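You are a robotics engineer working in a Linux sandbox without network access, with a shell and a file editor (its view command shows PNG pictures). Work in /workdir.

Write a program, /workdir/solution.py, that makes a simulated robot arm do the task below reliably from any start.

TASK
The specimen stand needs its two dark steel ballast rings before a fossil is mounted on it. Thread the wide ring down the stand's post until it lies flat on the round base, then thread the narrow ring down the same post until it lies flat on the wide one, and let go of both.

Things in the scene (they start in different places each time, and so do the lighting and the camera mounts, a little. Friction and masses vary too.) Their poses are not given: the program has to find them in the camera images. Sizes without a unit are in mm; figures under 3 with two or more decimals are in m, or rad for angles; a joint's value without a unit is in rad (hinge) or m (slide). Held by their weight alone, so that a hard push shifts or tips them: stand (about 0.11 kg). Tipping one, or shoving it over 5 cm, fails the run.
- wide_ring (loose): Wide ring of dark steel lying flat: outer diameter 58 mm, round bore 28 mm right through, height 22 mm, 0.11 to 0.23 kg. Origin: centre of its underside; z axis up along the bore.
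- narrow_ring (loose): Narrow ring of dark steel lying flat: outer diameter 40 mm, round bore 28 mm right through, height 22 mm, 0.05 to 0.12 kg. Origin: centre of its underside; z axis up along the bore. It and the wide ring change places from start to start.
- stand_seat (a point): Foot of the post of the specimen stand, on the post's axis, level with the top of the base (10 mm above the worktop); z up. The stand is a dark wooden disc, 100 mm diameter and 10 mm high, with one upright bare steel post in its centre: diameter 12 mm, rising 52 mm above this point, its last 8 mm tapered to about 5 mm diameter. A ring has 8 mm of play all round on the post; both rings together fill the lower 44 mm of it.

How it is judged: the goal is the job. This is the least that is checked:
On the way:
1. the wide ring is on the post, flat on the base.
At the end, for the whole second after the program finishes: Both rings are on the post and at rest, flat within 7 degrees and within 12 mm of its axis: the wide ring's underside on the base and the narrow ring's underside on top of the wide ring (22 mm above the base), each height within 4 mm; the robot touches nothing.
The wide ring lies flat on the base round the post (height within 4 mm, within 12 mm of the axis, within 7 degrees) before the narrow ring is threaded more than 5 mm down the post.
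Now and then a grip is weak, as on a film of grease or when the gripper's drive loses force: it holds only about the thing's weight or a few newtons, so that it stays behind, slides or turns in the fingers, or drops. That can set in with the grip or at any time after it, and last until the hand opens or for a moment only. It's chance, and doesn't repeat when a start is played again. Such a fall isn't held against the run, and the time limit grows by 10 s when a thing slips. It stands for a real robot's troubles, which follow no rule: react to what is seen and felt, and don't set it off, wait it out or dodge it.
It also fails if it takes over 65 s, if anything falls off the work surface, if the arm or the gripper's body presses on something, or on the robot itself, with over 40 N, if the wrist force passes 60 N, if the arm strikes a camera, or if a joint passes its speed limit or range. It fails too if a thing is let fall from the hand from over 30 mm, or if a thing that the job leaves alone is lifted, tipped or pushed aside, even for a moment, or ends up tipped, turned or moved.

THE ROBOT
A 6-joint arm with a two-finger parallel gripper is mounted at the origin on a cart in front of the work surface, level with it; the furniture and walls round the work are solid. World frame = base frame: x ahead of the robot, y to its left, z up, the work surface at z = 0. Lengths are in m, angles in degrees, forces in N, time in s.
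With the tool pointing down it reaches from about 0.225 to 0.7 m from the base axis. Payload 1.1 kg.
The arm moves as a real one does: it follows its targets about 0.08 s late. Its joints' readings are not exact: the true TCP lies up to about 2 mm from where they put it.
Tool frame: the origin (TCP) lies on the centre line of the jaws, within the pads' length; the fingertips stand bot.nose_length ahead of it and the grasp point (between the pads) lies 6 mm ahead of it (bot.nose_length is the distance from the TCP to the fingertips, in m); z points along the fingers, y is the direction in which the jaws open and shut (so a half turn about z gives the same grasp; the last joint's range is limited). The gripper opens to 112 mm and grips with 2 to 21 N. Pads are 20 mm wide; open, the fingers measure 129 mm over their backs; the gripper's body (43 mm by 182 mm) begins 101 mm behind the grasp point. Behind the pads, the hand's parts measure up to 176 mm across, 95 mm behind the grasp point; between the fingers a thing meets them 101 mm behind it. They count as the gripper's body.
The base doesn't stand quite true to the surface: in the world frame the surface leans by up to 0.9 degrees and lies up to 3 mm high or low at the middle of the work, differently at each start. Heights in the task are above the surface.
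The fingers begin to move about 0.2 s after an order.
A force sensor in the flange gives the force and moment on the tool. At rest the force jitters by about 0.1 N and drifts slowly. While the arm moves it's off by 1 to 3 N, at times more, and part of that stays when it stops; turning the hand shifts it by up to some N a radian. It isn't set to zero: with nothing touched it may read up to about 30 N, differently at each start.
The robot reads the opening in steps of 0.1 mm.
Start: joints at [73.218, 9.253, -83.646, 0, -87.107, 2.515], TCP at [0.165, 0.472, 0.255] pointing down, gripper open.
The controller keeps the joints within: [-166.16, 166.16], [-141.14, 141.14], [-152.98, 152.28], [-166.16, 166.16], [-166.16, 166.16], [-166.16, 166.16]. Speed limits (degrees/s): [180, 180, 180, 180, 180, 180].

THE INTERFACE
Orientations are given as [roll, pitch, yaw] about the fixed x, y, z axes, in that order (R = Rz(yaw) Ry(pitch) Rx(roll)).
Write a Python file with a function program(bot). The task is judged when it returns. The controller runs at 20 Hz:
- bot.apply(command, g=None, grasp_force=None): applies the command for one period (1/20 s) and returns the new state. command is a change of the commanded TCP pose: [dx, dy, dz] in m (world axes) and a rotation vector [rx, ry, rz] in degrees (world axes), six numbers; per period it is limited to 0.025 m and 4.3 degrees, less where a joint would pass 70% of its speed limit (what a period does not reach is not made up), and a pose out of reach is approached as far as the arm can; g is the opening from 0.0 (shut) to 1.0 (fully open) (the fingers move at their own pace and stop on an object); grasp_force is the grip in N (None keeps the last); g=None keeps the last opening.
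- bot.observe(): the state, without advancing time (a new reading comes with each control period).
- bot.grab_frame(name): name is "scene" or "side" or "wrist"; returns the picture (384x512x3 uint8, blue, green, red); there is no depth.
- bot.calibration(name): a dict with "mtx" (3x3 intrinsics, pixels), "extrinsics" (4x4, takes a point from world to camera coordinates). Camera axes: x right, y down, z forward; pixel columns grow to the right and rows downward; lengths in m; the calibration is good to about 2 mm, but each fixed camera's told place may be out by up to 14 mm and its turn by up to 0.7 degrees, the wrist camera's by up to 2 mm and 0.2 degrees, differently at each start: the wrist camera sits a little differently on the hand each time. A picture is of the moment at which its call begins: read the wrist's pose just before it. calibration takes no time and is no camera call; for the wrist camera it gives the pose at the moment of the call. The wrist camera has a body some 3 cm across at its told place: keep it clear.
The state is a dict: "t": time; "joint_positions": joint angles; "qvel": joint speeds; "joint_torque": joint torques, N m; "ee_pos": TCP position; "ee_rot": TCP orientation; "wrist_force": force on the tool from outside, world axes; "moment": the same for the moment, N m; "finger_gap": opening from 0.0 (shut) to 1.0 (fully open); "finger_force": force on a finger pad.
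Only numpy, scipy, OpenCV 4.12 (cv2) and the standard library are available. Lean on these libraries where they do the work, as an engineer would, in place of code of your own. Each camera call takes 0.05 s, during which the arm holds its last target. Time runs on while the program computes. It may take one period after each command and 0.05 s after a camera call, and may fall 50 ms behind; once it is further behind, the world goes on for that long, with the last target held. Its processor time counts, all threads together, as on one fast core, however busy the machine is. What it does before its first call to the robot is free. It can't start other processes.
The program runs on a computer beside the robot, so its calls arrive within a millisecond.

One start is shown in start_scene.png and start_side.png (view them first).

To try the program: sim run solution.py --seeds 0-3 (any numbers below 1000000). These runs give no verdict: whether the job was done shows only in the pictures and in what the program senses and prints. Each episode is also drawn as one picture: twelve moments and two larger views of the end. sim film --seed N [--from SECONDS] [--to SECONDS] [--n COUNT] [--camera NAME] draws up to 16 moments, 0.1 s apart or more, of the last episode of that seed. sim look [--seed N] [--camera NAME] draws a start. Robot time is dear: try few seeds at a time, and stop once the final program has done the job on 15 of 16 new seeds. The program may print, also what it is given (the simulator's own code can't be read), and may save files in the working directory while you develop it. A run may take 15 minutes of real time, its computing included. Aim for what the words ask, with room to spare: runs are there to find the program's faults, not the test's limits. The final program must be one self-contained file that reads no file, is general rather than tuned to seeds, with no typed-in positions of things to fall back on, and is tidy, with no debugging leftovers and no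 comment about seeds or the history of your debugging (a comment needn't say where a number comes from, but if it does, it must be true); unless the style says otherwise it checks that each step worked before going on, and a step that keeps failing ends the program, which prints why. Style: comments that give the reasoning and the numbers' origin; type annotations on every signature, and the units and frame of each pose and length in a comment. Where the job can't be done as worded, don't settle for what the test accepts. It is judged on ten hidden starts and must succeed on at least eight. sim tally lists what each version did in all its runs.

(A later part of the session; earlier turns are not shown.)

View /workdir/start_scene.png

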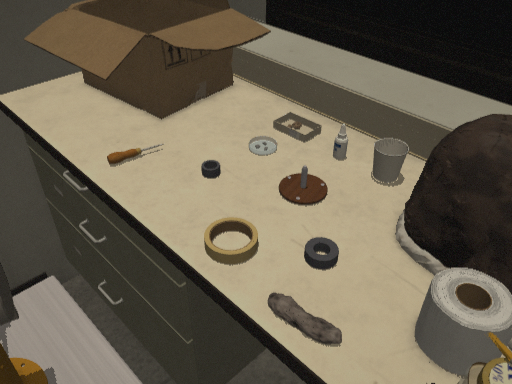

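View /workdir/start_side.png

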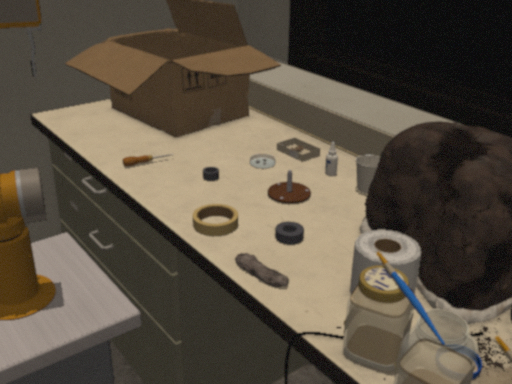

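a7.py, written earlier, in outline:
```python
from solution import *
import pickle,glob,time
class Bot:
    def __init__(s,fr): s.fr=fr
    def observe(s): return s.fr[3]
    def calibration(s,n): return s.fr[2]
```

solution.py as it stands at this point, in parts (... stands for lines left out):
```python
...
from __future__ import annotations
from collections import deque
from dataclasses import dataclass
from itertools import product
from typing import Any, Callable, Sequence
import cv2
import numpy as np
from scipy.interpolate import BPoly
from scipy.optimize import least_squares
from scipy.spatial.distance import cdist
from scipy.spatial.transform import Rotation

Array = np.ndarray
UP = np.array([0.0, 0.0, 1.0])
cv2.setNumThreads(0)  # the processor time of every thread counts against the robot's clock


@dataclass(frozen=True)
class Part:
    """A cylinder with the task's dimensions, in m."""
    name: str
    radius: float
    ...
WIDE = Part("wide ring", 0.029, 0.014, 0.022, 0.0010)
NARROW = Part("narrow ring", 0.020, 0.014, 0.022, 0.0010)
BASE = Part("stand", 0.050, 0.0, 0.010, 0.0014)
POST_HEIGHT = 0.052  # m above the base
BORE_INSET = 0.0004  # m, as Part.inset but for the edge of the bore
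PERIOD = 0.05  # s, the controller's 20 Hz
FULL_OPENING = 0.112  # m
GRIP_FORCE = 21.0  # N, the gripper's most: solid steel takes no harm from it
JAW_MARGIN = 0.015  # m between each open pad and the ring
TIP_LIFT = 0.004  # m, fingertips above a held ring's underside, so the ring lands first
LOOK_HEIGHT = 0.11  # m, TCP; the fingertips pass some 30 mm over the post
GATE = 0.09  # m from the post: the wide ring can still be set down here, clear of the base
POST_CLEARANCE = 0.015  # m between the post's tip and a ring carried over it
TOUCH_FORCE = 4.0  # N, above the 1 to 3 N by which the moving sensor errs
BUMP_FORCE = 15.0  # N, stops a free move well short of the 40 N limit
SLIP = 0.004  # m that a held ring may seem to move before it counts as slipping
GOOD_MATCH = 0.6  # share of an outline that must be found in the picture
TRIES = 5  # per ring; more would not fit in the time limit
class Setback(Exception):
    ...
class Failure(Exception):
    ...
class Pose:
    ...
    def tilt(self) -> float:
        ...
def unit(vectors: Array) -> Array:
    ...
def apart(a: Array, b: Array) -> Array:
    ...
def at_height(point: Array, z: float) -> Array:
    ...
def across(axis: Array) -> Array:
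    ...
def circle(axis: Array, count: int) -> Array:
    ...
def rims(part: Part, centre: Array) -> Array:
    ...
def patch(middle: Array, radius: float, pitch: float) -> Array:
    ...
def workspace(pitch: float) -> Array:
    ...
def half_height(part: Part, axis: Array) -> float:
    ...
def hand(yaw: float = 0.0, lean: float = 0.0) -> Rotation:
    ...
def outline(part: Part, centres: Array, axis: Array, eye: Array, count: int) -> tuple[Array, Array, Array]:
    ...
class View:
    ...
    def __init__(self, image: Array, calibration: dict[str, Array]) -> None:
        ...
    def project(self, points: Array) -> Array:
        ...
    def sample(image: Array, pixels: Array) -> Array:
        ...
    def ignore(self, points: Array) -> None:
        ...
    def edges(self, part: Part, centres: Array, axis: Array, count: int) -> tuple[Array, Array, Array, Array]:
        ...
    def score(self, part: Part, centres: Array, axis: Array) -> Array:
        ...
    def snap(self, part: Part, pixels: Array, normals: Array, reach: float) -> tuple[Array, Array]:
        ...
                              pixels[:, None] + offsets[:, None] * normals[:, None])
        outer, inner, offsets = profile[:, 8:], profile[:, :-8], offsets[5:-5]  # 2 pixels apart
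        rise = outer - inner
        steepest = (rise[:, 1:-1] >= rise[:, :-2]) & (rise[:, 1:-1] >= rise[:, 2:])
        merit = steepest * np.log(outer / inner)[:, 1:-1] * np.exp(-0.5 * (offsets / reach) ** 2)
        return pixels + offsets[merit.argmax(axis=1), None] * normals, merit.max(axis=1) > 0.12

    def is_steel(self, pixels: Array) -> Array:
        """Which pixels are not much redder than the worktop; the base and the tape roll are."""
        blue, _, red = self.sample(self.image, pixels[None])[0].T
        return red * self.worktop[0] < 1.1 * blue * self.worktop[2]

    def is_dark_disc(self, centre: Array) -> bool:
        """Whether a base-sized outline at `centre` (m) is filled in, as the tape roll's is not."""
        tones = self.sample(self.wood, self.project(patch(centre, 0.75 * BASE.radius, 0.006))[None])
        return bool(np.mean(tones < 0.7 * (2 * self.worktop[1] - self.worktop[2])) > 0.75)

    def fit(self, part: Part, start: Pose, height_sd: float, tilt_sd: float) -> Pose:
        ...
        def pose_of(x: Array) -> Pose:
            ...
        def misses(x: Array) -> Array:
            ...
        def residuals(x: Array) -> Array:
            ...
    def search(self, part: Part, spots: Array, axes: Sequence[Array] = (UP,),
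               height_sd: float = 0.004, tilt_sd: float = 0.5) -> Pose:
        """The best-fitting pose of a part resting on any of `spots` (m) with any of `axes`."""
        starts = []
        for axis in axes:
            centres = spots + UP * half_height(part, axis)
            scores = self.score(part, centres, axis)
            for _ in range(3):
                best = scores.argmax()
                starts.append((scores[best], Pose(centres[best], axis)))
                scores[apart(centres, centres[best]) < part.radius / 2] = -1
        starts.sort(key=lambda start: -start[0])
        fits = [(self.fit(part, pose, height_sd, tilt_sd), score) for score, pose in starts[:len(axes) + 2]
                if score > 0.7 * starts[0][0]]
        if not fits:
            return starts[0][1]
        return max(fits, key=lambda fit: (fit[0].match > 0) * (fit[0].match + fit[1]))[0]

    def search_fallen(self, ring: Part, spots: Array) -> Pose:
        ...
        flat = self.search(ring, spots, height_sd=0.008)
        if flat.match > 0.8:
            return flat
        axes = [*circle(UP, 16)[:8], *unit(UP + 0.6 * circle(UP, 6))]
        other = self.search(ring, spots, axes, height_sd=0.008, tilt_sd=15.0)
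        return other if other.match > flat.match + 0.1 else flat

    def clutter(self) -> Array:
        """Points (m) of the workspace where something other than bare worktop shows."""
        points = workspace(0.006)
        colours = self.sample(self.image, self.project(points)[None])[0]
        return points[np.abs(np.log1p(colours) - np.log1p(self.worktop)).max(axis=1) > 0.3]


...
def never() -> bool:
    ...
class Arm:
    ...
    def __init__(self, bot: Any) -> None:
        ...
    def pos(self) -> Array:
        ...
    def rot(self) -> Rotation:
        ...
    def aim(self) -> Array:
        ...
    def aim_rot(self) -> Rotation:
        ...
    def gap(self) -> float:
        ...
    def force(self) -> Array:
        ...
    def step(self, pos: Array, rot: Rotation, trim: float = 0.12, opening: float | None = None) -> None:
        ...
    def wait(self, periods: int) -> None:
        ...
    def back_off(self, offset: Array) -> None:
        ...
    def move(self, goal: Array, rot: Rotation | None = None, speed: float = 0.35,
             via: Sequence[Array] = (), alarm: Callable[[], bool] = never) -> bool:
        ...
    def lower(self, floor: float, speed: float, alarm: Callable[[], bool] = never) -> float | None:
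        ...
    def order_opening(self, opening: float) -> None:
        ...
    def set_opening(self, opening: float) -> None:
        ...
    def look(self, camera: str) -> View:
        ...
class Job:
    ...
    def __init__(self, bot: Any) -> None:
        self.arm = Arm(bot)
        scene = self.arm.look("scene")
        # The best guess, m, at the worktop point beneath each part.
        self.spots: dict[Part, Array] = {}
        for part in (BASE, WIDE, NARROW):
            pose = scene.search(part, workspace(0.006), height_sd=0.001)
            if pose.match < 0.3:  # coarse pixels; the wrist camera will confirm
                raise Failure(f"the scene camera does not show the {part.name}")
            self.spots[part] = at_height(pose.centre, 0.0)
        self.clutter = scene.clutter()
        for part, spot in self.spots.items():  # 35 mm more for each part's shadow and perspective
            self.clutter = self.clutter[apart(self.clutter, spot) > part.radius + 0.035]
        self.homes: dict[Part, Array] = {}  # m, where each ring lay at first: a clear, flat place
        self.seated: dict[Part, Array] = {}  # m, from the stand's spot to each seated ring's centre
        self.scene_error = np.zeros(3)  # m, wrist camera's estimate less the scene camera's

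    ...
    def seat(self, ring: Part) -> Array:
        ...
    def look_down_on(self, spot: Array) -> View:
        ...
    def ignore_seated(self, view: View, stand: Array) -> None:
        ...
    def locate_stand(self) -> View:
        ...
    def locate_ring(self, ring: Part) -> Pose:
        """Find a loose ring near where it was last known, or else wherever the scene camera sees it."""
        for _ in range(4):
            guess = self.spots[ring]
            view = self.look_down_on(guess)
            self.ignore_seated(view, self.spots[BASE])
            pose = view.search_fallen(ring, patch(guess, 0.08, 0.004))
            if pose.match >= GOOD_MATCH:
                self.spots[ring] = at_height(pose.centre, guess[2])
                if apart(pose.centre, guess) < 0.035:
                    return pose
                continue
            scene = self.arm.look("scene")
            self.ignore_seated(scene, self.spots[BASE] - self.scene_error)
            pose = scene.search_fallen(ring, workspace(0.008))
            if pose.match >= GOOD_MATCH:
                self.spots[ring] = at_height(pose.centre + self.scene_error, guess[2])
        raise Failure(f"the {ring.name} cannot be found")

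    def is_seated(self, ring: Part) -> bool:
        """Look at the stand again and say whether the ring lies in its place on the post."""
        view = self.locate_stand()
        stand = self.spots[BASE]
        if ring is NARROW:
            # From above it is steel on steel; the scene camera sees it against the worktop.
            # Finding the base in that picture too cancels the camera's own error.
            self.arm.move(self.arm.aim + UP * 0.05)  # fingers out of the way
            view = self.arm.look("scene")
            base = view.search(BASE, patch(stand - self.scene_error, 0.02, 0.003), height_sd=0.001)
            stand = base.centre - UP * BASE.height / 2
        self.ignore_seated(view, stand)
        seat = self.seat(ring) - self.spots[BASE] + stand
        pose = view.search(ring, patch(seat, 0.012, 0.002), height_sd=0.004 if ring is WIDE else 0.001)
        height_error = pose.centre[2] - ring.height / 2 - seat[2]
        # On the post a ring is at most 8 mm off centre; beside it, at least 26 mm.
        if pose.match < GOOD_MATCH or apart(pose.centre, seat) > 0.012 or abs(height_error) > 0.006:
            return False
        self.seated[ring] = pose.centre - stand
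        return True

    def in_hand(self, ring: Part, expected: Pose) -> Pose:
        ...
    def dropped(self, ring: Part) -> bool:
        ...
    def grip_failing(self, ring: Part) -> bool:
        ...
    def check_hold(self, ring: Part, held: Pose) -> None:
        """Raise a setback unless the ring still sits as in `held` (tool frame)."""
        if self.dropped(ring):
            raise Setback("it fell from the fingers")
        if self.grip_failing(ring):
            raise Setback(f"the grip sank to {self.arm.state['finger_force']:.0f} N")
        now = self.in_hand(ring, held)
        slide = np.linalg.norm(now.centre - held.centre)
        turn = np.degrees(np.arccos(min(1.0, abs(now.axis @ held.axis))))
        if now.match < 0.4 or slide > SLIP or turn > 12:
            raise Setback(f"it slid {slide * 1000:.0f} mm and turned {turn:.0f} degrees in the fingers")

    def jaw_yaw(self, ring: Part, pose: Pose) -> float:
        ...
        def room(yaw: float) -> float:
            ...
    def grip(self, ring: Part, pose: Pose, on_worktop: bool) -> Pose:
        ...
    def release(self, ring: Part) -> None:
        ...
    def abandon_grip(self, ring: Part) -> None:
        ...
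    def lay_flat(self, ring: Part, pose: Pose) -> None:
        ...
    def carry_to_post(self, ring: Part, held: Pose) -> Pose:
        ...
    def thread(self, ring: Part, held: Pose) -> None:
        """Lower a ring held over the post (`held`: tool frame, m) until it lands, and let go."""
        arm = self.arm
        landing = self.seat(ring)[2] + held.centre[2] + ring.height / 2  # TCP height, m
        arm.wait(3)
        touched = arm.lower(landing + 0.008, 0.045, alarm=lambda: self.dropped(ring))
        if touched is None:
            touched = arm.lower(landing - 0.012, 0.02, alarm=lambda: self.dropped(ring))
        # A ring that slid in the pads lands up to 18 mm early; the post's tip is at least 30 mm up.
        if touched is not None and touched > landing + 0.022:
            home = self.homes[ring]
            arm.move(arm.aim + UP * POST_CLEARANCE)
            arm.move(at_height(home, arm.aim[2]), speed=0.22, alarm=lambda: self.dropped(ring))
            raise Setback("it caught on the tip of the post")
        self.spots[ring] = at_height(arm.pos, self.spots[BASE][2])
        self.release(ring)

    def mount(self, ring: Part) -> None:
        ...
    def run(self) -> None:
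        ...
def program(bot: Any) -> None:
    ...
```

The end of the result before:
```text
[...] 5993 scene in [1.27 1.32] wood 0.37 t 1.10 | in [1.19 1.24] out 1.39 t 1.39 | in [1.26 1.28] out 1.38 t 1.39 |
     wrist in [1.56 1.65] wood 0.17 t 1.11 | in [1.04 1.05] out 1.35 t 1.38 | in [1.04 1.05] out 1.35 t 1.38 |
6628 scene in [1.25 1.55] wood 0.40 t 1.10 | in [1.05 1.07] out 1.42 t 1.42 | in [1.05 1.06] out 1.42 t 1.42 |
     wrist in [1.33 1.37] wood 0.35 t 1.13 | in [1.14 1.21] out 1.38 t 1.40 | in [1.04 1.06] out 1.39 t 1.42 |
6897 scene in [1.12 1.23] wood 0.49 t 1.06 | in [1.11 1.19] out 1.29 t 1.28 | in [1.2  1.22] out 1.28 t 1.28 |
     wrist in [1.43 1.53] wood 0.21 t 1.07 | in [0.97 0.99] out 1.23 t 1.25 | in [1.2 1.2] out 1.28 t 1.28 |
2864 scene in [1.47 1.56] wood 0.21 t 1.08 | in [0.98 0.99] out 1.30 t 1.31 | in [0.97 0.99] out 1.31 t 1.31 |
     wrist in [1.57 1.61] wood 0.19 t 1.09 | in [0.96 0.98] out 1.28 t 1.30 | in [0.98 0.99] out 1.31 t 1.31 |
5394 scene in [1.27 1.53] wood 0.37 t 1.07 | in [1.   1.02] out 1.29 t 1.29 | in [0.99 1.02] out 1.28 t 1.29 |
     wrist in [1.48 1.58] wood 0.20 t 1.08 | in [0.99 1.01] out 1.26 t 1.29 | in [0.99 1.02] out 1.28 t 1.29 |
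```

```bash
cd /workdir; python3 - <<'E'
s=open('solution.py').read()
def rep(a,b):
    global s
    assert s.count(a)==1,a
    s=s.replace(a,b)
rep('''cv2.setNumThreads(0)  # the processor time of every thread counts against the robot's clock
''','')
rep('''        starts = []
        for axis in axes:
            centres = spots + UP * half_height(part, axis)
            scores = self.score(part, centres, axis)
''','''        # Computing takes robot time, so skip spots with nothing dark, or nothing bright, near them.
        nearby = spots[:, None] + UP * part.height / 2 + part.radius * circle(UP, 6) * [[0.8], [1.6]][0]
        starts = []
        for axis in axes:
            centres = spots + UP * half_height(part, axis)
            batches = np.array_split(centres, len(centres) // 100 + 1)  # small arrays compute faster
            scores = np.concatenate([self.score(part, batch, axis) for batch in batches])
''')
rep('''        # Computing takes robot time, so skip spots with nothing dark, or nothing bright, near them.
        nearby = spots[:, None] + UP * part.height / 2 + part.radius * circle(UP, 6) * [[0.8], [1.6]][0]
''','')
rep('''    def clutter(self) -> Array:
''','''    def dark_spots(self) -> Array:
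        """Points (m) of the workspace where something dark may lie with worktop near by. Computing
        takes robot time, so the search of a whole picture is confined to these."""
        points = workspace(0.006)
        pixels = self.project(points + UP * BASE.height)[None]
        green = np.ascontiguousarray(self.image[..., 1]) / self.worktop[1]
        # The windows, in scene pixels (about 2 mm each), span a ring's bore and the base.
        darkest = self.sample(cv2.erode(green, np.ones((13, 13))), pixels)[0]
        brightest = self.sample(cv2.dilate(green, np.ones((45, 45))), pixels)[0]
        return points[(darkest < 0.7) & (brightest > 0.7)]

    def clutter(self) -> Array:
''')
rep("scene.search(part, workspace(0.006), height_sd=0.001)","scene.search(part, scene.dark_spots(), height_sd=0.001)")
rep("scene.search_fallen(ring, workspace(0.008))","scene.search_fallen(ring, scene.dark_spots())")
rep('''        height_error = pose.centre[2] - ring.height / 2 - seat[2]
        # On the post a ring is at most 8 mm off centre; beside it, at least 26 mm.
        if pose.match < GOOD_MATCH or apart(pose.centre, seat) > 0.012 or abs(height_error) > 0.006:
            return False
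        self.seated[ring] = pose.centre - stand
''','''        height_error = pose.centre[2] - ring.height / 2 - seat[2]
        # On the post a ring is at most 8 mm off centre; beside it, at least 26 mm. Perched on
        # the tip it is 30 mm or more too high, and the picture gives its height to about 5 mm.
        if pose.match < GOOD_MATCH or apart(pose.centre, seat) > 0.012 or abs(height_error) > 0.010:
            return False
        self.seated[ring] = at_height(pose.centre, seat[2] + ring.height / 2) - stand
''')
open('solution.py','w').write(s)
E
cat > a11.py <<'E'
from a7 import *
for f in sorted(glob.glob('d/p1*')+glob.glob('d/r_*')):
    D=pickle.load(open(f,'rb')); D=D if 'p1' in f else D[0]; t=time.process_time(); J=Job(Bot(D[0])); t=time.process_time()-t
    v=View(D[0][1],D[0][2]); ds=v.dark_spots(); o=[]
    for p in (BASE,WIDE,NARROW):
        a=v.search(p,ds,height_sd=.001); b=v.search(p,ds[apart(ds,a.centre)>.04],height_sd=.001)
        o.append(f'{a.centre[:2]*1000} {a.match:.2f}/{v.score(p,a.centre[None],UP)[0]:.2f} next {b.match:.2f}/{v.score(p,b.centre[None],UP)[0]:.2f} |')
    print(*o,len(ds),round(t,2))
E
python3 a11.py; mv d/r_* d/old/; cat solution.py harness.py > dev.py; sim run dev.py --seeds 11-18 | grep -v drawn
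```

```text
[583.6  72. ] 0.97/0.94 next 0.42/0.59 | [ 491.9 -199.6] 0.97/0.98 next 0.21/0.37 | [474.9 210.5] 0.97/1.00 next 0.32/0.57 | 5014 0.46
[539.8 -11.7] 0.98/0.98 next 0.00/0.92 | [ 497.6 -189. ] 1.00/0.98 next 0.72/0.65 | [440.8 207.3] 1.00/1.00 next 0.35/0.62 | 5123 0.28
[596.4  -7.7] 0.82/1.00 next 0.00/0.70 | [ 490.6 -127.3] 0.82/0.91 next 0.35/0.57 | [532.7 272.8] 0.85/1.00 next 0.26/0.48 | 5404 0.29
[551.8   2.8] 0.87/0.99 next 0.00/0.81 | [ 456.4 -141.3] 0.97/0.94 next 0.46/0.60 | [494.9 253.7] 0.90/1.00 next 0.43/0.54 | 5745 0.32
[603.1  56.6] 0.98/0.99 next 0.00/0.93 | [445.3 208. ] 1.00/1.00 next 0.62/0.63 | [ 448.5 -121.4] 1.00/1.00 next 0.46/0.83 | 4728 0.5
[610.8  27.8] 0.97/1.00 next 0.00/0.93 | [ 512.2 -150.9] 0.99/0.96 next 0.65/0.53 | [495.1 215.7] 1.00/1.00 next 0.35/0.58 | 5040 0.27
[610.8  27.8] 0.97/1.00 next 0.00/0.93 | [ 512.2 -150.9] 0.99/0.96 next 0.65/0.53 | [495.1 215.7] 1.00/1.00 next 0.35/0.58 | 5040 0.27
[593.5  15.7] 0.88/0.99 next 0.00/0.95 | [548.9 253.4] 0.99/1.00 next 0.64/0.51 | [ 510.7 -179.3] 0.94/0.99 next 0.46/0.75 | 4910 0.3
[539.8 -11.7] 0.98/0.98 next 0.00/0.92 | [ 497.6 -189. ] 1.00/0.98 next 0.72/0.65 | [440.8 207.3] 1.00/1.00 next 0.35/0.62 | 5123 0.28
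[603.1  56.6] 0.98/0.99 next 0.00/0.93 | [445.3 208. ] 1.00/1.00 next 0.62/0.63 | [ 448.5 -121.4] 1.00/1.00 next 0.46/0.83 | 4728 0.27
[582.7  67.7] 0.97/0.97 next 0.00/0.95 | [ 498.  -162.6] 1.00/0.99 next 0.72/0.76 | [467.  261.3] 1.00/1.00 next 0.36/0.59 | 5234 0.29
[606.3   2.8] 0.92/1.00 next 0.00/0.95 | [509.2 274.6] 0.99/1.00 next 0.64/0.70 | [ 443.1 -158. ] 0.96/1.00 next 0.46/0.83 | 5224 0.33
[576.5  73.6] 0.97/0.96 next 0.00/0.96 | [537.1 203.5] 1.00/1.00 next 0.64/0.55 | [ 465.1 -165.1] 0.99/0.99 next 0.49/0.74 | 5019 0.38
[630.   -3.2] 0.93/0.97 next 0.00/0.87 | [ 488.9 -113.3] 0.93/0.96 next 0.07/0.53 | [506.6 202.5] 1.00/1.00 next 0.35/0.46 | 5155 0.37
seed 11: ran (25.36 s, 0.56 s of it while the program computed)
  peaks (forces smoothed over 0.04 s; joint_speed as a share of its limit): {'wrist_N': 5.39, 'joint_speed': 0.27}
  printed:
    wide ring: seated
    narrow ring: seated
    d/r_1799225090_9286.pkl
seed 12: ran (24.52 s, 0.12 s of it while the program computed)
  peaks (forces smoothed over 0.04 s; joint_speed as a share of its limit): {'wrist_N': 7.19, 'joint_speed': 0.25}
  printed:
    wide ring: seated
    narrow ring: seated
    d/r_1799225084_7573.pkl
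seed 13: ran (25.57 s, 0.17 s of it while the program computed)
  peaks (forces smoothed over 0.04 s; joint_speed as a share of its limit): {'wrist_N': 7.62, 'joint_speed': 0.24}
  printed:
    wide ring: seated
    narrow ring: seated
    d/r_1799225087_1236.pkl
seed 14: ran (25.7 s, 0.5 s of it while the program computed)
  peaks (forces smoothed over 0.04 s; joint_speed as a share of its limit): {'wrist_N': 6.76, 'joint_speed': 0.25}
  printed:
    wide ring: seated
    narrow ring: seated
    d/r_1799225089_3550.pkl
seed 15: ran (24.79 s, 0.24 s of it while the program computed)
  peaks (forces smoothed over 0.04 s; joint_speed as a share of its limit): {'wrist_N': 6.48, 'joint_speed': 0.24}
  printed:
    wide ring: seated
    narrow ring: seated
    d/r_1799225130_3517.pkl
seed 16: ran (25.12 s, 0.32 s of it while the program computed)
  peaks (forces smoothed over 0.04 s; joint_speed as a share of its limit): {'wrist_N': 8.14, 'joint_speed': 0.25}
  printed:
    wide ring: seated
    narrow ring: seated
    d/r_1799225128_8469.pkl
seed 17: ran (26.04 s, 0.29 s of it while the program computed)
  peaks (forces smoothed over 0.04 s; joint_speed as a share of its limit): {'wrist_N': 6.68, 'joint_speed': 0.25}
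  printed:
    wide ring: seated
    narrow ring: seated
    d/r_1799225129_8961.pkl
seed 18: ran (25.42 s, 0.33 s of it while the program computed)
  peaks (forces smoothed over 0.04 s; joint_speed as a share of its limit): {'wrist_N': 6.17, 'joint_speed': 0.25}
  printed:
    wide ring: seated
    narrow ring: seated
    d/r_1799225133_449.pkl
8 run
```

```bash
cd /workdir; python3 - <<'E'
s=open('solution.py').read()
a=s.index('    def is_steel'); b=s.index('    def is_dark_disc')
s=s[:a]+'''    def is_steel(self, pixels: Array) -> Array:
        """Which pixels are dark and not much redder than the worktop, as the base and tape are."""
        blue, green, red = (self.sample(self.image, pixels[None])[0] / self.worktop).T
        return (green < 0.75) & (red < 1.1 * blue)

'''+s[b:]
open('solution.py','w').write(s)
E
cat > fault.py <<'E'

# ---- fault injection (development only): PLAN = {ring name: (kind, value)}
F = {'job': None, 'ring': None, 'left': 0, 'done': set(), 'z0': None, 'g': None}
_mount = Job.mount
def _m(self, ring):
    F['job'], F['ring'] = self, ring
    _mount(self, ring); print('   t', round(self.arm.state['t'], 1), 'stand', (self.spots[BASE]*1000).round(1))
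Job.mount = _m
_loc = Job.locate_ring
def _l(self, ring):
    p = _loc(self, ring); print('   t', round(self.arm.state['t'], 1), 'ring from post', ((p.centre-self.spots[BASE])*1000).round(), 'tilt', round(p.tilt), 'match', round(p.match, 2)); return p
Job.locate_ring = _l
_gf = Job.grip_failing
Job.grip_failing = lambda self, ring: self.dropped(ring) if F['left'] > -8 and ring.name in F['done'] else _gf(self, ring)
def fault(bot, c, g, f):
    job, ring = F['job'], F['ring']
    if g is not None: F['g'] = g
    if job is None or ring.name not in PLAN: return c, g, f
    s = bot.observe(); kind, value, periods = PLAN[ring.name]
    if ring.name not in F['done'] and s['finger_force'] > 15:
        if F['z0'] is None: F['z0'] = s['ee_pos'][2]
        d = apart(s['ee_pos'], job.spots[BASE])
        if (kind == 'lift' and s['ee_pos'][2] >= F['z0'] + value) or (kind == 'near' and d < value) or (kind == 'down' and d < .008 and s['ee_pos'][2] < value):
            F['done'].add(ring.name); F['left'] = periods + 1; F['z0'] = None; print('   fault at', round(s['t'], 2), round(d, 3))
    F['left'] -= 1
    if F['left'] > 0 and F['g'] == 0: return c, (2 * ring.radius + .002) / .112, f
    if F['left'] == 0: return c, F['g'], f
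    return c, g, f
E
cat > inj.sh <<'E'
#!/bin/bash
# usage: inj.sh seeds wideplan narrowplan
(cat solution.py; echo "PLAN={'wide ring':$2,'narrow ring':$3}"; cat fault.py harness.py) > inj_$1.py; sim run inj_$1.py --seeds $1 | grep -v '^1 run'
E
chmod +x inj.sh; mv d/r_* d/old
./inj.sh 11 "('lift',0,10)" "('near',.17,4)"; ./inj.sh 12 "('near',.085,4)" "('near',.085,4)"; ./inj.sh 13 "('near',.06,4)" "('down',.09,4)"
```

```text
seed 11: ran (39.08 s, 0.28 s of it while the program computed)
  peaks (forces smoothed over 0.04 s; joint_speed as a share of its limit): {'wrist_N': 6.46, 'joint_speed': 0.38}
  printed:
       t 4.4 ring from post [-95. 242.  10.] tilt 0 match 0.98
       fault at 7.12 0.26
    wide ring: it slid 10 mm and turned 1 degrees in the fingers
       t 10.0 ring from post [-96. 240.   9.] tilt 1 match 1.0
    wide ring: seated
       t 19.3 stand [547.7  18.3  -3.7]
       t 20.5 ring from post [ -29. -170.   13.] tilt 1 match 1.0
       fault at 23.93 0.169
    narrow ring: it fell from the fingers
       t 26.4 ring from post [-18. -76.  12.] tilt 1 match 1.0
    narrow ring: seated
       t 37.7 stand [547.7  18.2  -3.9]
    d/r_1799225261_9286.pkl
seed 11 drawn, picture: /workdir/pics/film_29_11.png
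seed 12: ran (44.72 s, 1.22 s of it while the program computed)
  peaks (forces smoothed over 0.04 s; joint_speed as a share of its limit): {'wrist_N': 5.69, 'joint_speed': 0.38}
  printed:
       t 4.4 ring from post [ -43. -204.   13.] tilt 0 match 0.92
       fault at 9.0 0.085
    wide ring: it fell from the fingers
       t 12.8 ring from post [-21. -83.  12.] tilt 0 match 0.97
    wide ring: seated
       t 23.5 stand [559.8  73.4   1.3]
       t 24.6 ring from post [-85. 119.  12.] tilt 1 match 0.97
       fault at 28.86 0.078
       t 34.4 ring from post [-78. 162.  11.] tilt 1 match 1.0
    narrow ring: seated
       t 43.3 stand [560.3  72.6   1.2]
    d/r_1799225370_7573.pkl
seed 12 drawn, picture: /workdir/pics/film_30_12.png
seed 13: ran (23.02 s, 0.23 s of it while the program computed)
  peaks (forces smoothed over 0.04 s; joint_speed as a share of its limit): {'wrist_N': 8.08, 'joint_speed': 0.24}
  printed:
       t 4.4 ring from post [ -91. -184.   12.] tilt 1 match 0.83
       fault at 9.07 0.057
    wide ring: seated
       t 11.3 stand [6.105e+02 6.760e+01 6.000e-01]
       t 12.7 ring from post [-163.  194.   14.] tilt 1 match 0.97
       fault at 18.62 0.005
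    narrow ring: seated
       t 21.7 stand [610.4  67.2   0.7]
    d/r_1799225432_1236.pkl
seed 13 drawn, picture: /workdir/pics/film_31_13.png
```

```bash
cd /workdir; sim film --seed 12 --from 28.7 --to 31.7 --n 16 --camera side
```

View /workdir/pics/film_30_12.png

```text
picture: /workdir/pics/part_0_12.png
```

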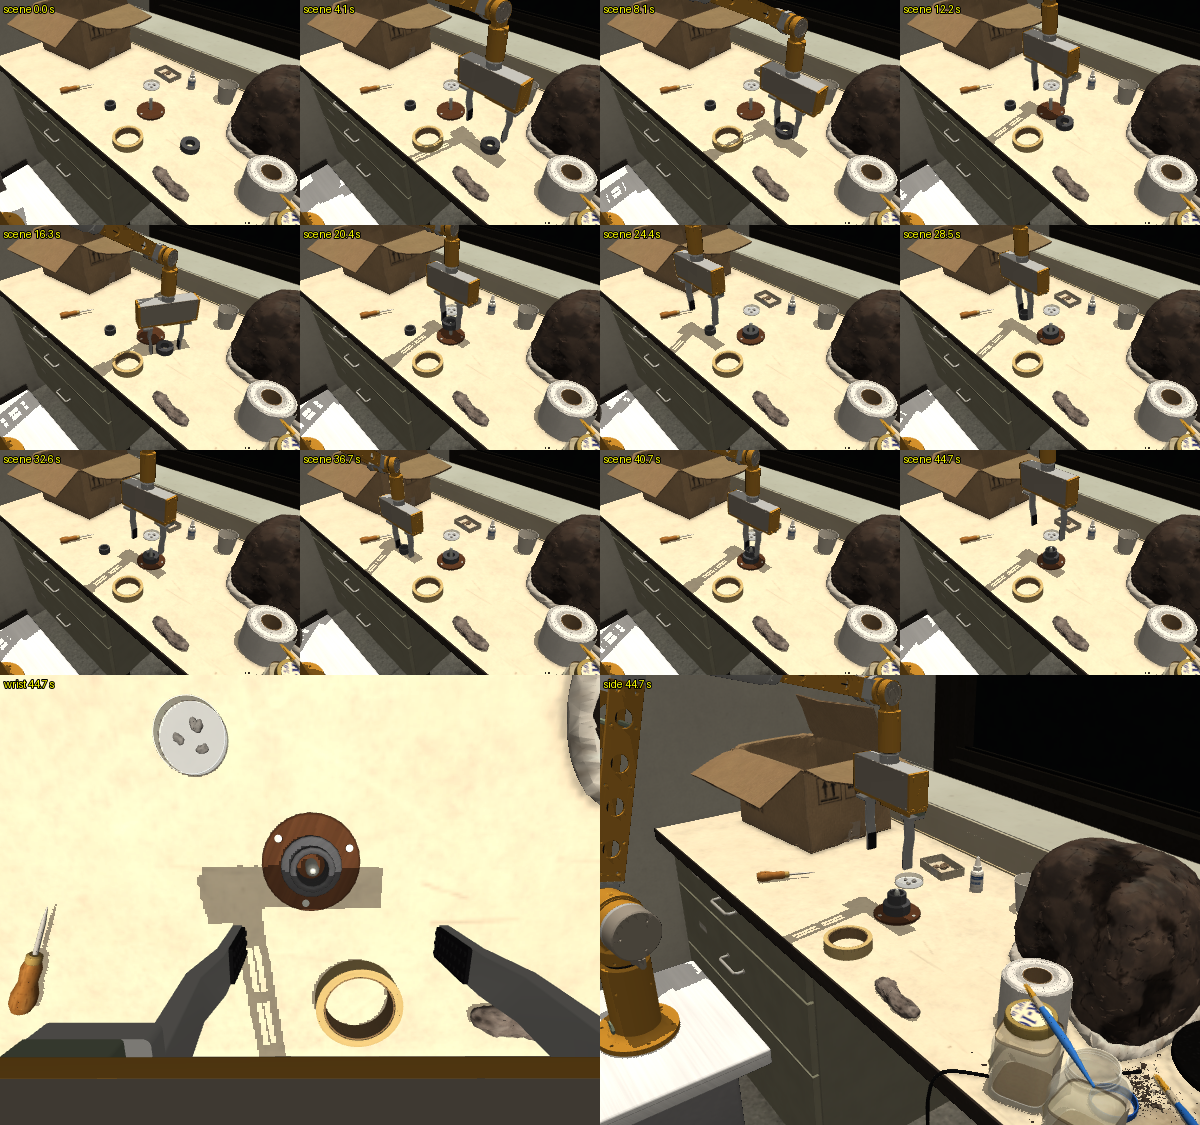

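```bash
cd /workdir; python3 - <<'E'
s=open('solution.py').read()
def rep(a,b):
    global s
    assert s.count(a)==1,a
    s=s.replace(a,b)
rep('''        # A ring that slid in the pads lands''','''        if self.dropped(ring):
            raise Setback("it fell from the fingers")
        # A ring that slid in the pads lands''')
open('solution.py','w').write(s)
E
# drop by time after leaving the gate, for finer control
python3 - <<'E'
s=open('/workdir/fault.py').read()
s=s.replace("or (kind == 'down'","or (kind == 'gate' and F.get('tg') and s['t'] >= F['tg'] + value - 1e-6) or (kind == 'down'").replace("F['z0'] = None; print","F['z0'] = None; F['tg'] = None; print")
s=s.replace("def fault(","""_ch = Job.check_hold
def _c(self, ring, held):
    _ch(self, ring, held)
    if self.arm.pos[2] > .07 and ring.name not in F['done']: F['tg'] = self.arm.bot.observe()['t']
Job.check_hold = _c
def fault(""")
open('/workdir/fault.py','w').write(s)
E
./inj.sh 14 "('gate',0,4)" "('gate',0,4)" > o1 & ./inj.sh 15 "('gate',.05,4)" "('gate',.05,4)" > o2 & ./inj.sh 16 "('gate',.1,4)" "('gate',.15,4)" > o3 & wait; cat o1 o2 o3
```

```text
seed 14: ran (52.46 s, 0.36 s of it while the program computed)
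  peaks (forces smoothed over 0.04 s; joint_speed as a share of its limit): {'wrist_N': 6.69, 'joint_speed': 0.38}
  printed:
       t 4.7 ring from post [-103.  221.    9.] tilt 1 match 1.0
       fault at 9.31 0.092
    wide ring: it fell from the fingers
       t 13.1 ring from post [-23.  62.  18.] tilt 0 match 0.92
    wide ring: lies awkwardly (tilt 0 degrees), laying it flat
       t 22.1 ring from post [-106.  223.    9.] tilt 1 match 1.0
    wide ring: seated
       t 31.4 stand [604.9   2.4   0.9]
       t 32.7 ring from post [-124. -157.   11.] tilt 1 match 1.0
       fault at 36.96 0.089
    narrow ring: it fell from the fingers
       t 41.7 ring from post [-48. -67.  11.] tilt 1 match 1.0
    narrow ring: seated
       t 51.1 stand [605.1   2.6   0.8]
    d/r_1799225559_3550.pkl
seed 14 drawn, picture: /workdir/pics/film_34_14.png
seed 15: ran (60.11 s, 0.66 s of it while the program computed)
  peaks (forces smoothed over 0.04 s; joint_speed as a share of its limit): {'wrist_N': 7.05, 'joint_speed': 0.7}
  printed:
       t 4.3 ring from post [-98. 126.  13.] tilt 0 match 1.0
       fault at 8.39 0.09
    wide ring: it fell from the fingers
       t 12.1 ring from post [-36.  56.  20.] tilt 0 match 0.93
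    wide ring: lies awkwardly (tilt 0 degrees), laying it flat
       t 20.3 ring from post [-99. 126.  13.] tilt 1 match 0.98
    wide ring: seated
       t 29.1 stand [594.   60.4  -1.1]
       t 30.4 ring from post [-113. -180.   10.] tilt 1 match 1.0
       fault at 34.89 0.091
    narrow ring: it fell from the fingers
       t 39.9 ring from post [-45. -63.  16.] tilt 89 match 0.99
    narrow ring: lies awkwardly (tilt 89 degrees), laying it flat
       t 49.6 ring from post [-122. -179.   10.] tilt 1 match 0.98
    narrow ring: seated
       t 58.8 stand [594.   60.4  -1.1]
    d/r_1799225583_3517.pkl
seed 15 drawn, picture: /workdir/pics/film_33_15.png
seed 16: stopped at 65.00 s: out of time (65.0 s, 2.33 s of it while the program computed)
  peaks (forces smoothed over 0.04 s; joint_speed as a share of its limit): {'wrist_N': 8.18, 'joint_speed': 0.68}
  printed:
       t 4.5 ring from post [-137. -147.   13.] tilt 0 match 0.97
       fault at 8.87 0.091
    wide ring: it fell from the fingers
       t 12.9 ring from post [-47. -58.  26.] tilt 89 match 0.9
    wide ring: lies awkwardly (tilt 89 degrees), laying it flat
       t 22.5 ring from post [-143. -145.   13.] tilt 0 match 0.98
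    wide ring: seated
       t 31.5 stand [583.1  11.1   3.3]
       t 32.7 ring from post [-83. 160.  11.] tilt 1 match 0.95
       fault at 37.09 0.09
    narrow ring: it fell from the fingers
       t 40.8 ring from post [ 11. -12.  26.] tilt 64 match 0.9
    narrow ring: lies awkwardly (tilt 64 degrees), laying it flat
    narrow ring: the fingers shut to 58 mm
       t 47.0 ring from post [ -1. -17.  21.] tilt 70 match 0.86
    narrow ring: lies awkwardly (tilt 70 degrees), laying it flat
    narrow ring: the fingers shut to 57 mm
       t 54.8 ring from post [  0. -16.  26.] tilt 68 match 0.83
    narrow ring: lies awkwardly (tilt 68 degrees), laying it flat
    narrow ring: the fingers shut to 57 mm
       t 62.5 ring from post [ 11. -12.  24.] tilt 60 match 0.91
    narrow ring: lies awkwardly (tilt 60 degrees), laying it flat
    d/r_1799225582_8469.pkl
seed 16 drawn, picture: /workdir/pics/film_32_16.png
```

View /workdir/pics/film_32_16.png

```bash
cd /workdir; sim film --seed 15 --from 39.5 --to 50 --n 16 --camera side; python3 -c "
import pickle,cv2,numpy as np
D,S=pickle.load(open('d/r_1799225582_8469.pkl','rb'))
X=[d for d in D if 38<d[3]['t']<48]; print([(d[0],d[3]['t']) for d in X])
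cv2.imwrite('m.png',np.vstack([np.hstack([cv2.resize(d[1][100:240,200:340],None,fx=3,fy=3) for d in Y]) for Y in (X[:3],X[3:6])]))"
```

View /workdir/m.png

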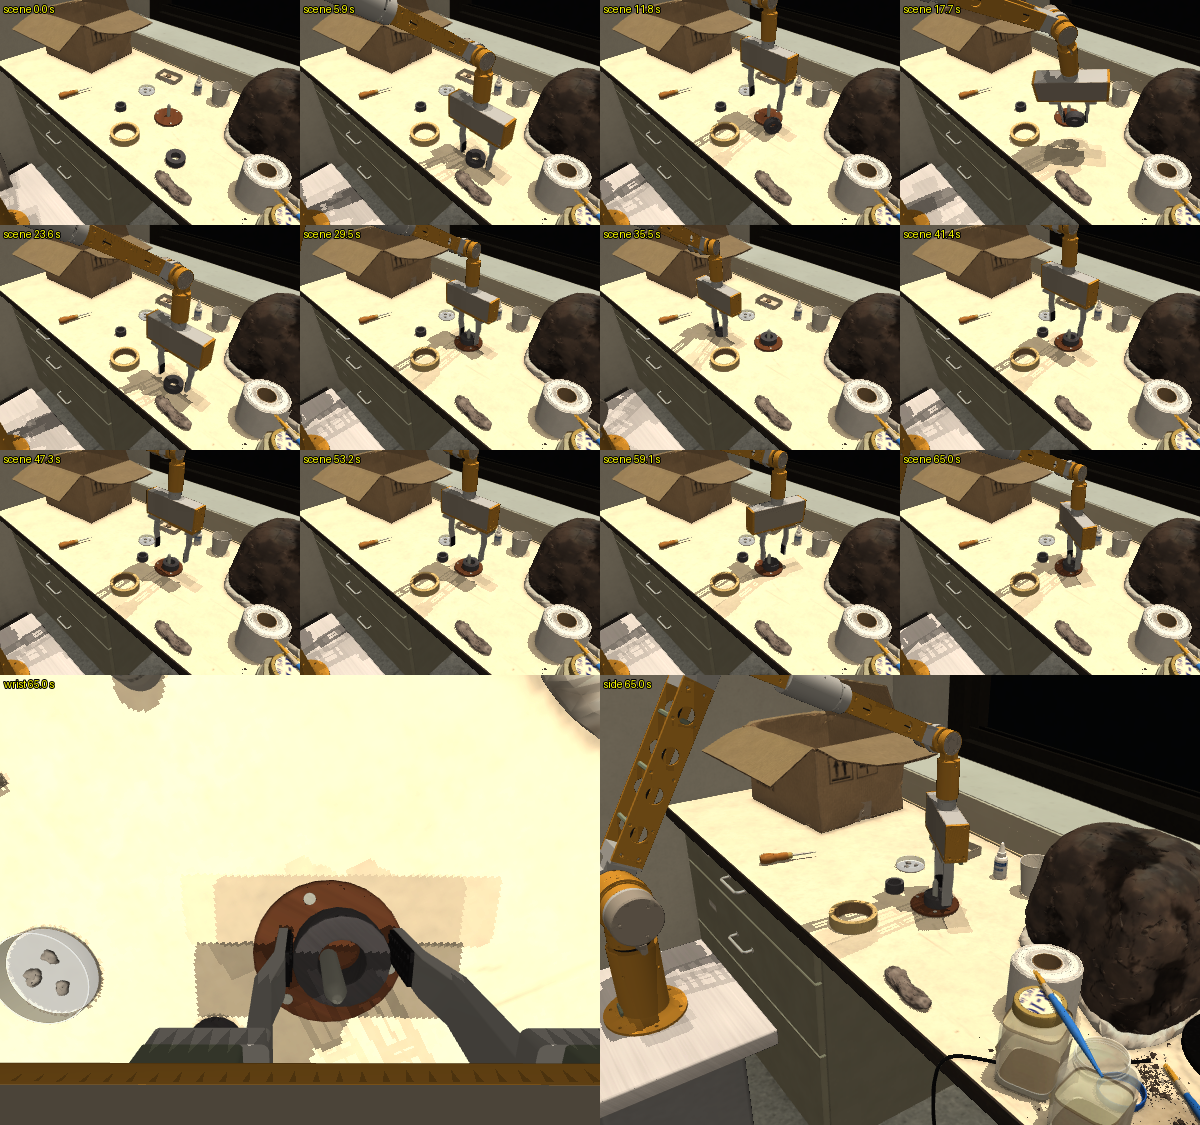

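```text
picture: /workdir/pics/part_1_15.png
[('wrist', 39.3917), ('scene', 39.9917), ('wrist', 40.7917), ('wrist', 45.625), ('scene', 46.225), ('wrist', 47.025)]
```

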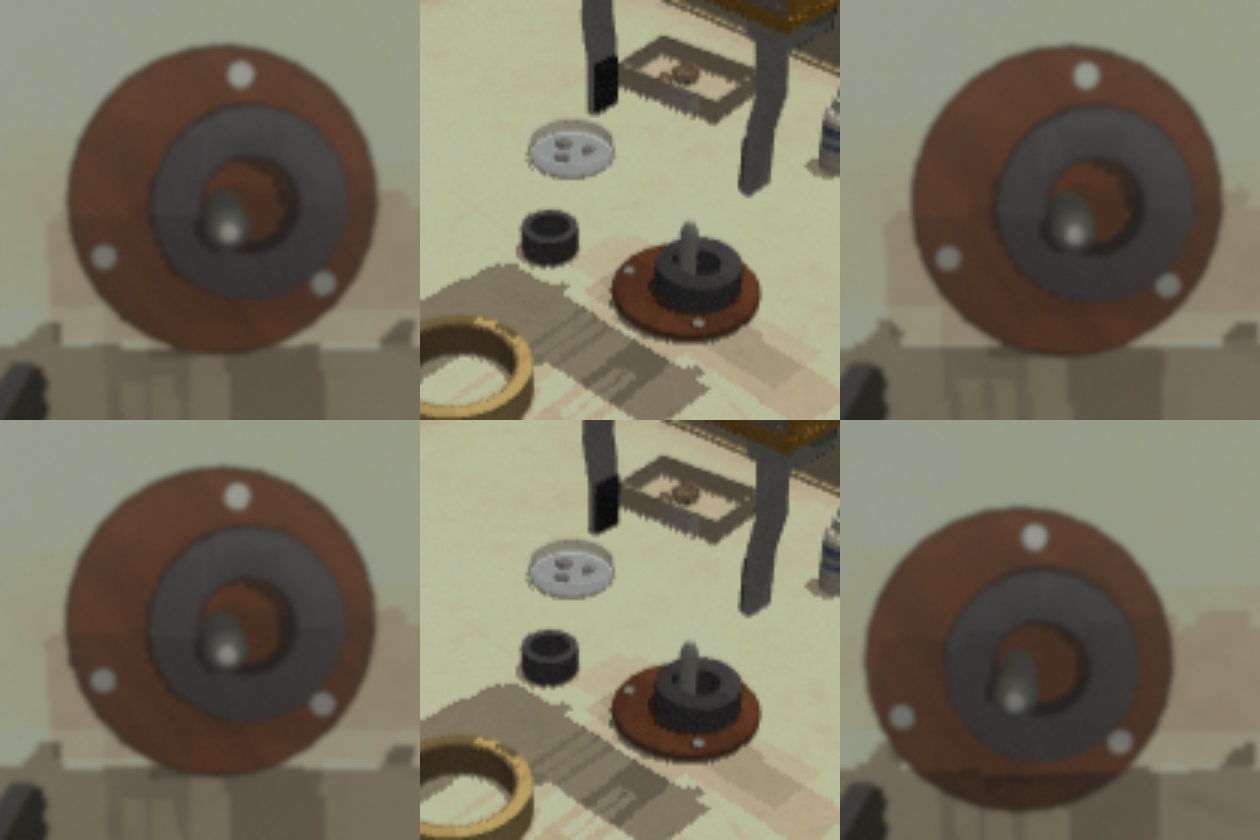

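View /workdir/pics/part_1_15.png

```bash
cd /workdir; python3 -c "
import pickle,numpy as np
np.set_printoptions(precision=0,suppress=True,linewidth=200)
D,S=pickle.load(open('d/r_1799225583_3517.pkl','rb'))
for s in S[::4]:
    if 43<s['t']<50: print(round(s['t'],1),s['joint_positions'],s['qvel'],s['ee_pos']*1000,s['ee_rot'],s['wrist_force'])"; sed -n '/^class Job/,$p' solution.py | head -120
```

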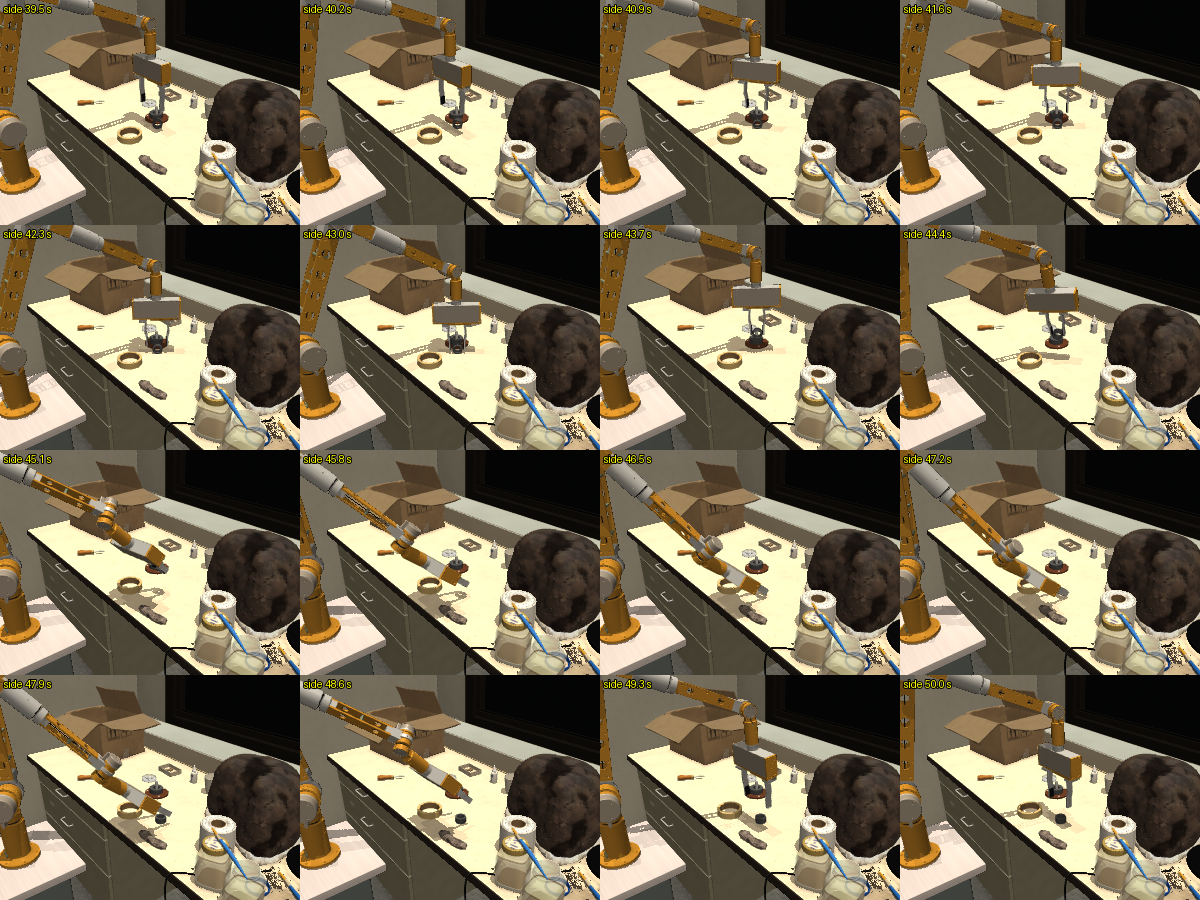

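```text
43.0 [  2.  26. -94.   0. -61. -50.] [ 0.  0. -0.  0.  0. -0.] [549.  -3.  30.] [-180.   -0.   52.] [-2. -2.  6.]
43.2 [  2.  26. -94.   0. -61. -50.] [-0.  0.  0.  0. -0. -0.] [549.  -2.  30.] [180.  -0.  52.] [-2. -3.  6.]
43.4 [  2.  25. -93.   0. -63. -50.] [  0. -11.   9.  -0. -14.  -0.] [544.  -3.  40.] [-179.    1.   52.] [-4. -3.  4.]
43.6 [  2.  22. -91.   0. -66. -50.] [  0. -11.  12.   0. -21.   0.] [550.  -2.  80.] [180.  -0.  52.] [-3. -3.  5.]
43.8 [  2.  21. -89.   0. -70. -50.] [ 0. -4.  5. -0. -9. -0.] [551.  -2. 108.] [180.  -0.  52.] [-3. -2.  6.]
44.0 [  2.  20. -90.   0. -69. -50.] [ -7. -13. -17.   7.  16.   6.] [550.  -5. 112.] [179.  -1.  51.] [-2. -2.  5.]
44.2 [ -1.  16. -95.   3. -64. -48.] [-16. -27. -36.  16.  39.   8.] [539. -16. 111.] [178.  -5.  47.] [-2. -2.  5.]
44.4 [  -5.    9. -104.    7.  -55.  -47.] [-22. -34. -46.  26.  50.   4.] [527. -35. 111.] [175. -13.  40.] [-2. -3.  4.]
44.6 [  -9.    2. -113.   13.  -44.  -47.] [-26. -34. -47.  41.  53.  -9.] [512. -57. 111.] [174. -22.  31.] [-2. -3.  5.]
44.8 [ -15.   -4. -122.   24.  -34.  -51.] [-26. -27. -40.  58.  46. -29.] [496. -79. 110.] [174. -32.  22.] [-2. -3.  5.]
45.0 [ -20.   -8. -129.   39.  -27.  -61.] [-26. -17. -28.  84.  28. -58.] [ 483. -101.  110.] [175. -41.  13.] [-2. -4.  5.]
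45.2 [ -24.  -11. -133.   55.  -23.  -73.] [-17.  -7. -16.  69.   9. -56.] [ 473. -115.  110.] [178. -47.   4.] [-3. -3.  6.]
45.4 [ -26.  -11. -135.   63.  -22.  -80.] [ -3.   0.  -2.  17.   2. -16.] [ 470. -120.  110.] [179. -49.   1.] [-3. -5.  7.]
45.6 [ -27.   -9. -136.   71.  -22.  -89.] [ -9.  21.  -6.  67.   4. -79.] [ 471. -118.   98.] [179. -50.   1.] [-2. -4.  6.]
45.8 [ -29.   -4. -137.   87.  -22. -107.] [-12.  26.  -6.  70.  -6. -81.] [ 470. -122.   64.] [179. -50.   1.] [-2. -4.  6.]
46.0 [ -30.   -1. -137.   95.  -23. -116.] [ -1.   5.  -0.  15.  -3. -17.] [ 468. -123.   46.] [180. -50.   0.] [-2. -4.  6.]
46.2 [ -30.   -0. -138.   98.  -23. -119.] [  2.   6.  -1.  12.  -2. -13.] [ 470. -118.   40.] [-180.  -50.    0.] [-2. -4.  7.]
46.4 [ -31.    1. -138.  100.  -24. -122.] [ -2.   5.  -1.  11.  -2. -13.] [ 469. -118.   34.] [-180.  -50.   -0.] [-3. -3.  6.]
46.6 [ -31.    2. -138.  102.  -24. -125.] [ -2.   5.  -1.  10.  -2. -13.] [ 469. -119.   30.] [-180.  -50.   -0.] [-3. -5.  7.]
46.8 [ -32.    3. -138.  104.  -24. -127.] [ -2.   5.  -1.  10.  -2. -13.] [ 469. -120.   25.] [-180.  -50.   -0.] [-3. -4.  6.]
47.0 [ -32.    3. -138.  105.  -25. -127.] [  3.  -5.  -0. -15.   5.  18.] [ 470. -120.   25.] [-179.  -50.   -1.] [-3. -5.  9.]
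47.2 [ -31.    3. -138.  104.  -24. -126.] [ 0. -0. -0. -1.  1. -0.] [ 468. -120.   25.] [-180.  -50.   -0.] [-3. -4.  7.]
47.4 [ -31.    3. -138.  104.  -24. -127.] [ 0. -0.  1.  1.  0. -1.] [ 469. -120.   26.] [180. -50.   0.] [-2. -4.  7.]
47.6 [ -31.    3. -138.  104.  -24. -127.] [-0.  0.  0.  1. -0. -0.] [ 471. -120.   27.] [180. -50.   0.] [-3. -4.  7.]
47.8 [ -31.    1. -138.  100.  -24. -122.] [  6. -22.   3. -51.   9.  62.] [ 470. -120.   36.] [-180.  -50.   -0.] [-3. -4.  6.]
48.0 [ -29.   -5. -137.   85.  -22. -104.] [ 13. -32.   6. -87.   6. 103.] [ 470. -121.   69.] [-180.  -50.   -0.] [-4. -4.  7.]
48.2 [ -27.  -10. -136.   70.  -22.  -87.] [  6. -17.   4. -51.   2.  57.] [ 471. -117.  102.] [-180.  -50.    0.] [-3. -4.  8.]
48.4 [ -26.  -11. -135.   65.  -22.  -81.] [  6.  -0.   3. -41.   1.  46.] [ 470. -119.  109.] [-180.  -50.    0.] [-3. -4.  7.]
48.6 [ -23.  -11. -133.   46.  -23.  -61.] [  18.    2.   17. -116.  -16.  126.] [ 466. -122.  109.] [-180.  -45.   -0.] [-3. -5.  7.]
48.8 [ -19.   -9. -128.   23.  -30.  -36.] [  20.   21.   39. -103.  -64.  108.] [ 463. -121.  110.] [-180.  -35.    0.] [-2. -4.  7.]
49.0 [ -17.   -3. -119.    9.  -45.  -22.] [ 11.  35.  48. -45. -74.  45.] [ 457. -126.  111.] [-180.  -21.    0.] [-2. -4.  7.]
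49.2 [ -15.    3. -110.    3.  -58.  -16.] [  7.  31.  37. -18. -54.  17.] [ 451. -130.  111.] [180.  -9.  -0.] [-0. -4.  6.]
49.4 [ -14.    8. -105.    0.  -65.  -14.] [  2.   9.  10.  -4. -15.   3.] [ 448. -132.  110.] [180.  -2.  -0.] [-1. -4.  6.]
49.7 [ -14.    9. -104.   -0.  -66.  -14.] [ 0.  2.  1. -1. -2.  0.] [ 448. -133.  110.] [180.  -1.   0.] [-2. -4.  6.]
49.9 [ -13.   10. -103.   -0.  -67.  -13.] [ 4. 10.  8. -0.  0.  6.] [ 454. -132.  109.] [180.  -1.  -0.] [-2. -5.  6.]
class Job:
    """What is known of the scene, and the steps of the work."""

    def __init__(self, bot: Any) -> None:
        self.arm = Arm(bot)
        scene = self.arm.look("scene")
        # The best guess, m, at the worktop point beneath each part.
        self.spots: dict[Part, Array] = {}
        for part in (BASE, WIDE, NARROW):
            pose = scene.search(part, scene.dark_spots(), height_sd=0.001)
            if pose.match < 0.3:  # coarse pixels; the wrist camera will confirm
                raise Failure(f"the scene camera does not show the {part.name}")
            self.spots[part] = at_height(pose.centre, 0.0)
        self.clutter = scene.clutter()
        for part, spot in self.spots.items():  # 35 mm more for each part's shadow and perspective
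            self.clutter = self.clutter[apart(self.clutter, spot) > part.radius + 0.035]
        self.homes: dict[Part, Array] = {}  # m, where each ring lay at first: a clear, flat place
        self.seated: dict[Part, Array] = {}  # m, from the stand's spot to each seated ring's centre
        self.scene_error = np.zeros(3)  # m, wrist camera's estimate less the scene camera's

    # ---- looking

    def seat(self, ring: Part) -> Array:
        """Where the centre of a ring's underside belongs, m."""
        return self.spots[BASE] + UP * (BASE.height + (WIDE.height if ring is NARROW else 0.0))

    def look_down_on(self, spot: Array) -> View:
        """A wrist picture from nearly straight above a spot (m), where an error in a part's
        height hardly moves its estimate sideways."""
        self.arm.order_opening(FULL_OPENING)
        # The camera is 66 mm ahead of the TCP and 23 mm to its left. Taking off half of that
        # keeps the open fingers out of both cameras' lines of sight.
        self.arm.move(at_height(spot - [0.033, 0.012, 0.0], LOOK_HEIGHT), hand())
        self.arm.wait(3)
        return self.arm.look("wrist")

    def ignore_seated(self, view: View, stand: Array) -> None:
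        """Mask any seated ring, in a picture that shows the stand at the spot `stand` (m)."""
        for ring, offset in self.seated.items():
            view.ignore(rims(ring, stand + offset))

    def locate_stand(self) -> View:
        """Measure where the stand is now; returns the picture used."""
        for _ in range(3):
            guess = self.spots[BASE]
            view = self.look_down_on(guess)
            pose = view.search(BASE, patch(guess, 0.06, 0.004))
            if pose.match >= GOOD_MATCH:
                self.spots[BASE] = pose.centre - UP * BASE.height / 2
                if apart(pose.centre, guess) < 0.035:
                    return view
        raise Failure("the wrist camera does not show the stand")

    def locate_ring(self, ring: Part) -> Pose:
        """Find a loose ring near where it was last known, or else wherever the scene camera sees it."""
        for _ in range(4):
            guess = self.spots[ring]
            view = self.look_down_on(guess)
            self.ignore_seated(view, self.spots[BASE])
            pose = view.search_fallen(ring, patch(guess, 0.08, 0.004))
            if pose.match >= GOOD_MATCH:
                self.spots[ring] = at_height(pose.centre, guess[2])
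                if apart(pose.centre, guess) < 0.035:
                    return pose
                continue
            scene = self.arm.look("scene")
            self.ignore_seated(scene, self.spots[BASE] - self.scene_error)
            pose = scene.search_fallen(ring, scene.dark_spots())
            if pose.match >= GOOD_MATCH:
                self.spots[ring] = at_height(pose.centre + self.scene_error, guess[2])
        raise Failure(f"the {ring.name} cannot be found")

    def is_seated(self, ring: Part) -> bool:
        """Look at the stand again and say whether the ring lies in its place on the post."""
        view = self.locate_stand()
        stand = self.spots[BASE]
        if ring is NARROW:
            # From above it is steel on steel; the scene camera sees it against the worktop.
            # Finding the base in that picture too cancels the camera's own error.
            self.arm.move(self.arm.aim + UP * 0.05)  # fingers out of the way
            view = self.arm.look("scene")
            base = view.search(BASE, patch(stand - self.scene_error, 0.02, 0.003), height_sd=0.001)
            stand = base.centre - UP * BASE.height / 2
        self.ignore_seated(view, stand)
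        seat = self.seat(ring) - self.spots[BASE] + stand
        pose = view.search(ring, patch(seat, 0.012, 0.002), height_sd=0.004 if ring is WIDE else 0.001)
        height_error = pose.centre[2] - ring.height / 2 - seat[2]
        # On the post a ring is at most 8 mm off centre; beside it, at least 26 mm. Perched on
        # the tip it is 30 mm or more too high, and the picture gives its height to about 5 mm.
        if pose.match < GOOD_MATCH or apart(pose.centre, seat) > 0.012 or abs(height_error) > 0.010:
            return False
        self.seated[ring] = at_height(pose.centre, seat[2] + ring.height / 2) - stand
        return True

    def in_hand(self, ring: Part, expected: Pose) -> Pose:
        """Where the held ring is; `expected` and the result are in the tool frame (m)."""
        view = self.arm.look("wrist")
        pos, rot = self.arm.pos, self.arm.rot
        # It can slide out towards the fingertips, and sideways along the pads.
        slides = np.array(list(product(np.arange(-0.008, 0.009, 0.002), [0.0], np.arange(0.0, 0.019, 0.002))))
        centres, axis = pos + rot.apply(expected.centre + slides), rot.apply(expected.axis)
        scores = view.score(ring, centres, axis) - 5.0 * np.linalg.norm(slides, axis=1)  # ties go to no slide
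        pose = view.fit(ring, Pose(centres[scores.argmax()], axis), height_sd=0.01, tilt_sd=5.0)
        return Pose(rot.inv().apply(pose.centre - pos), rot.inv().apply(pose.axis), pose.match)

    # ---- holding

    def dropped(self, ring: Part) -> bool:
        """The fingers have shut further than the ring allows (the gap reads true to about 1 mm)."""
        return self.arm.gap < 2 * ring.radius - 0.003

    def grip_failing(self, ring: Part) -> bool:
        return self.dropped(ring) or self.arm.state["finger_force"] < 0.7 * GRIP_FORCE

    def check_hold(self, ring: Part, held: Pose) -> None:
        """Raise a setback unless the ring still sits as in `held` (tool frame)."""
        if self.dropped(ring):
            raise Setback("it fell from the fingers")
        if self.grip_failing(ring):
            raise Setback(f"the grip sank to {self.arm.state['finger_force']:.0f} N")
```

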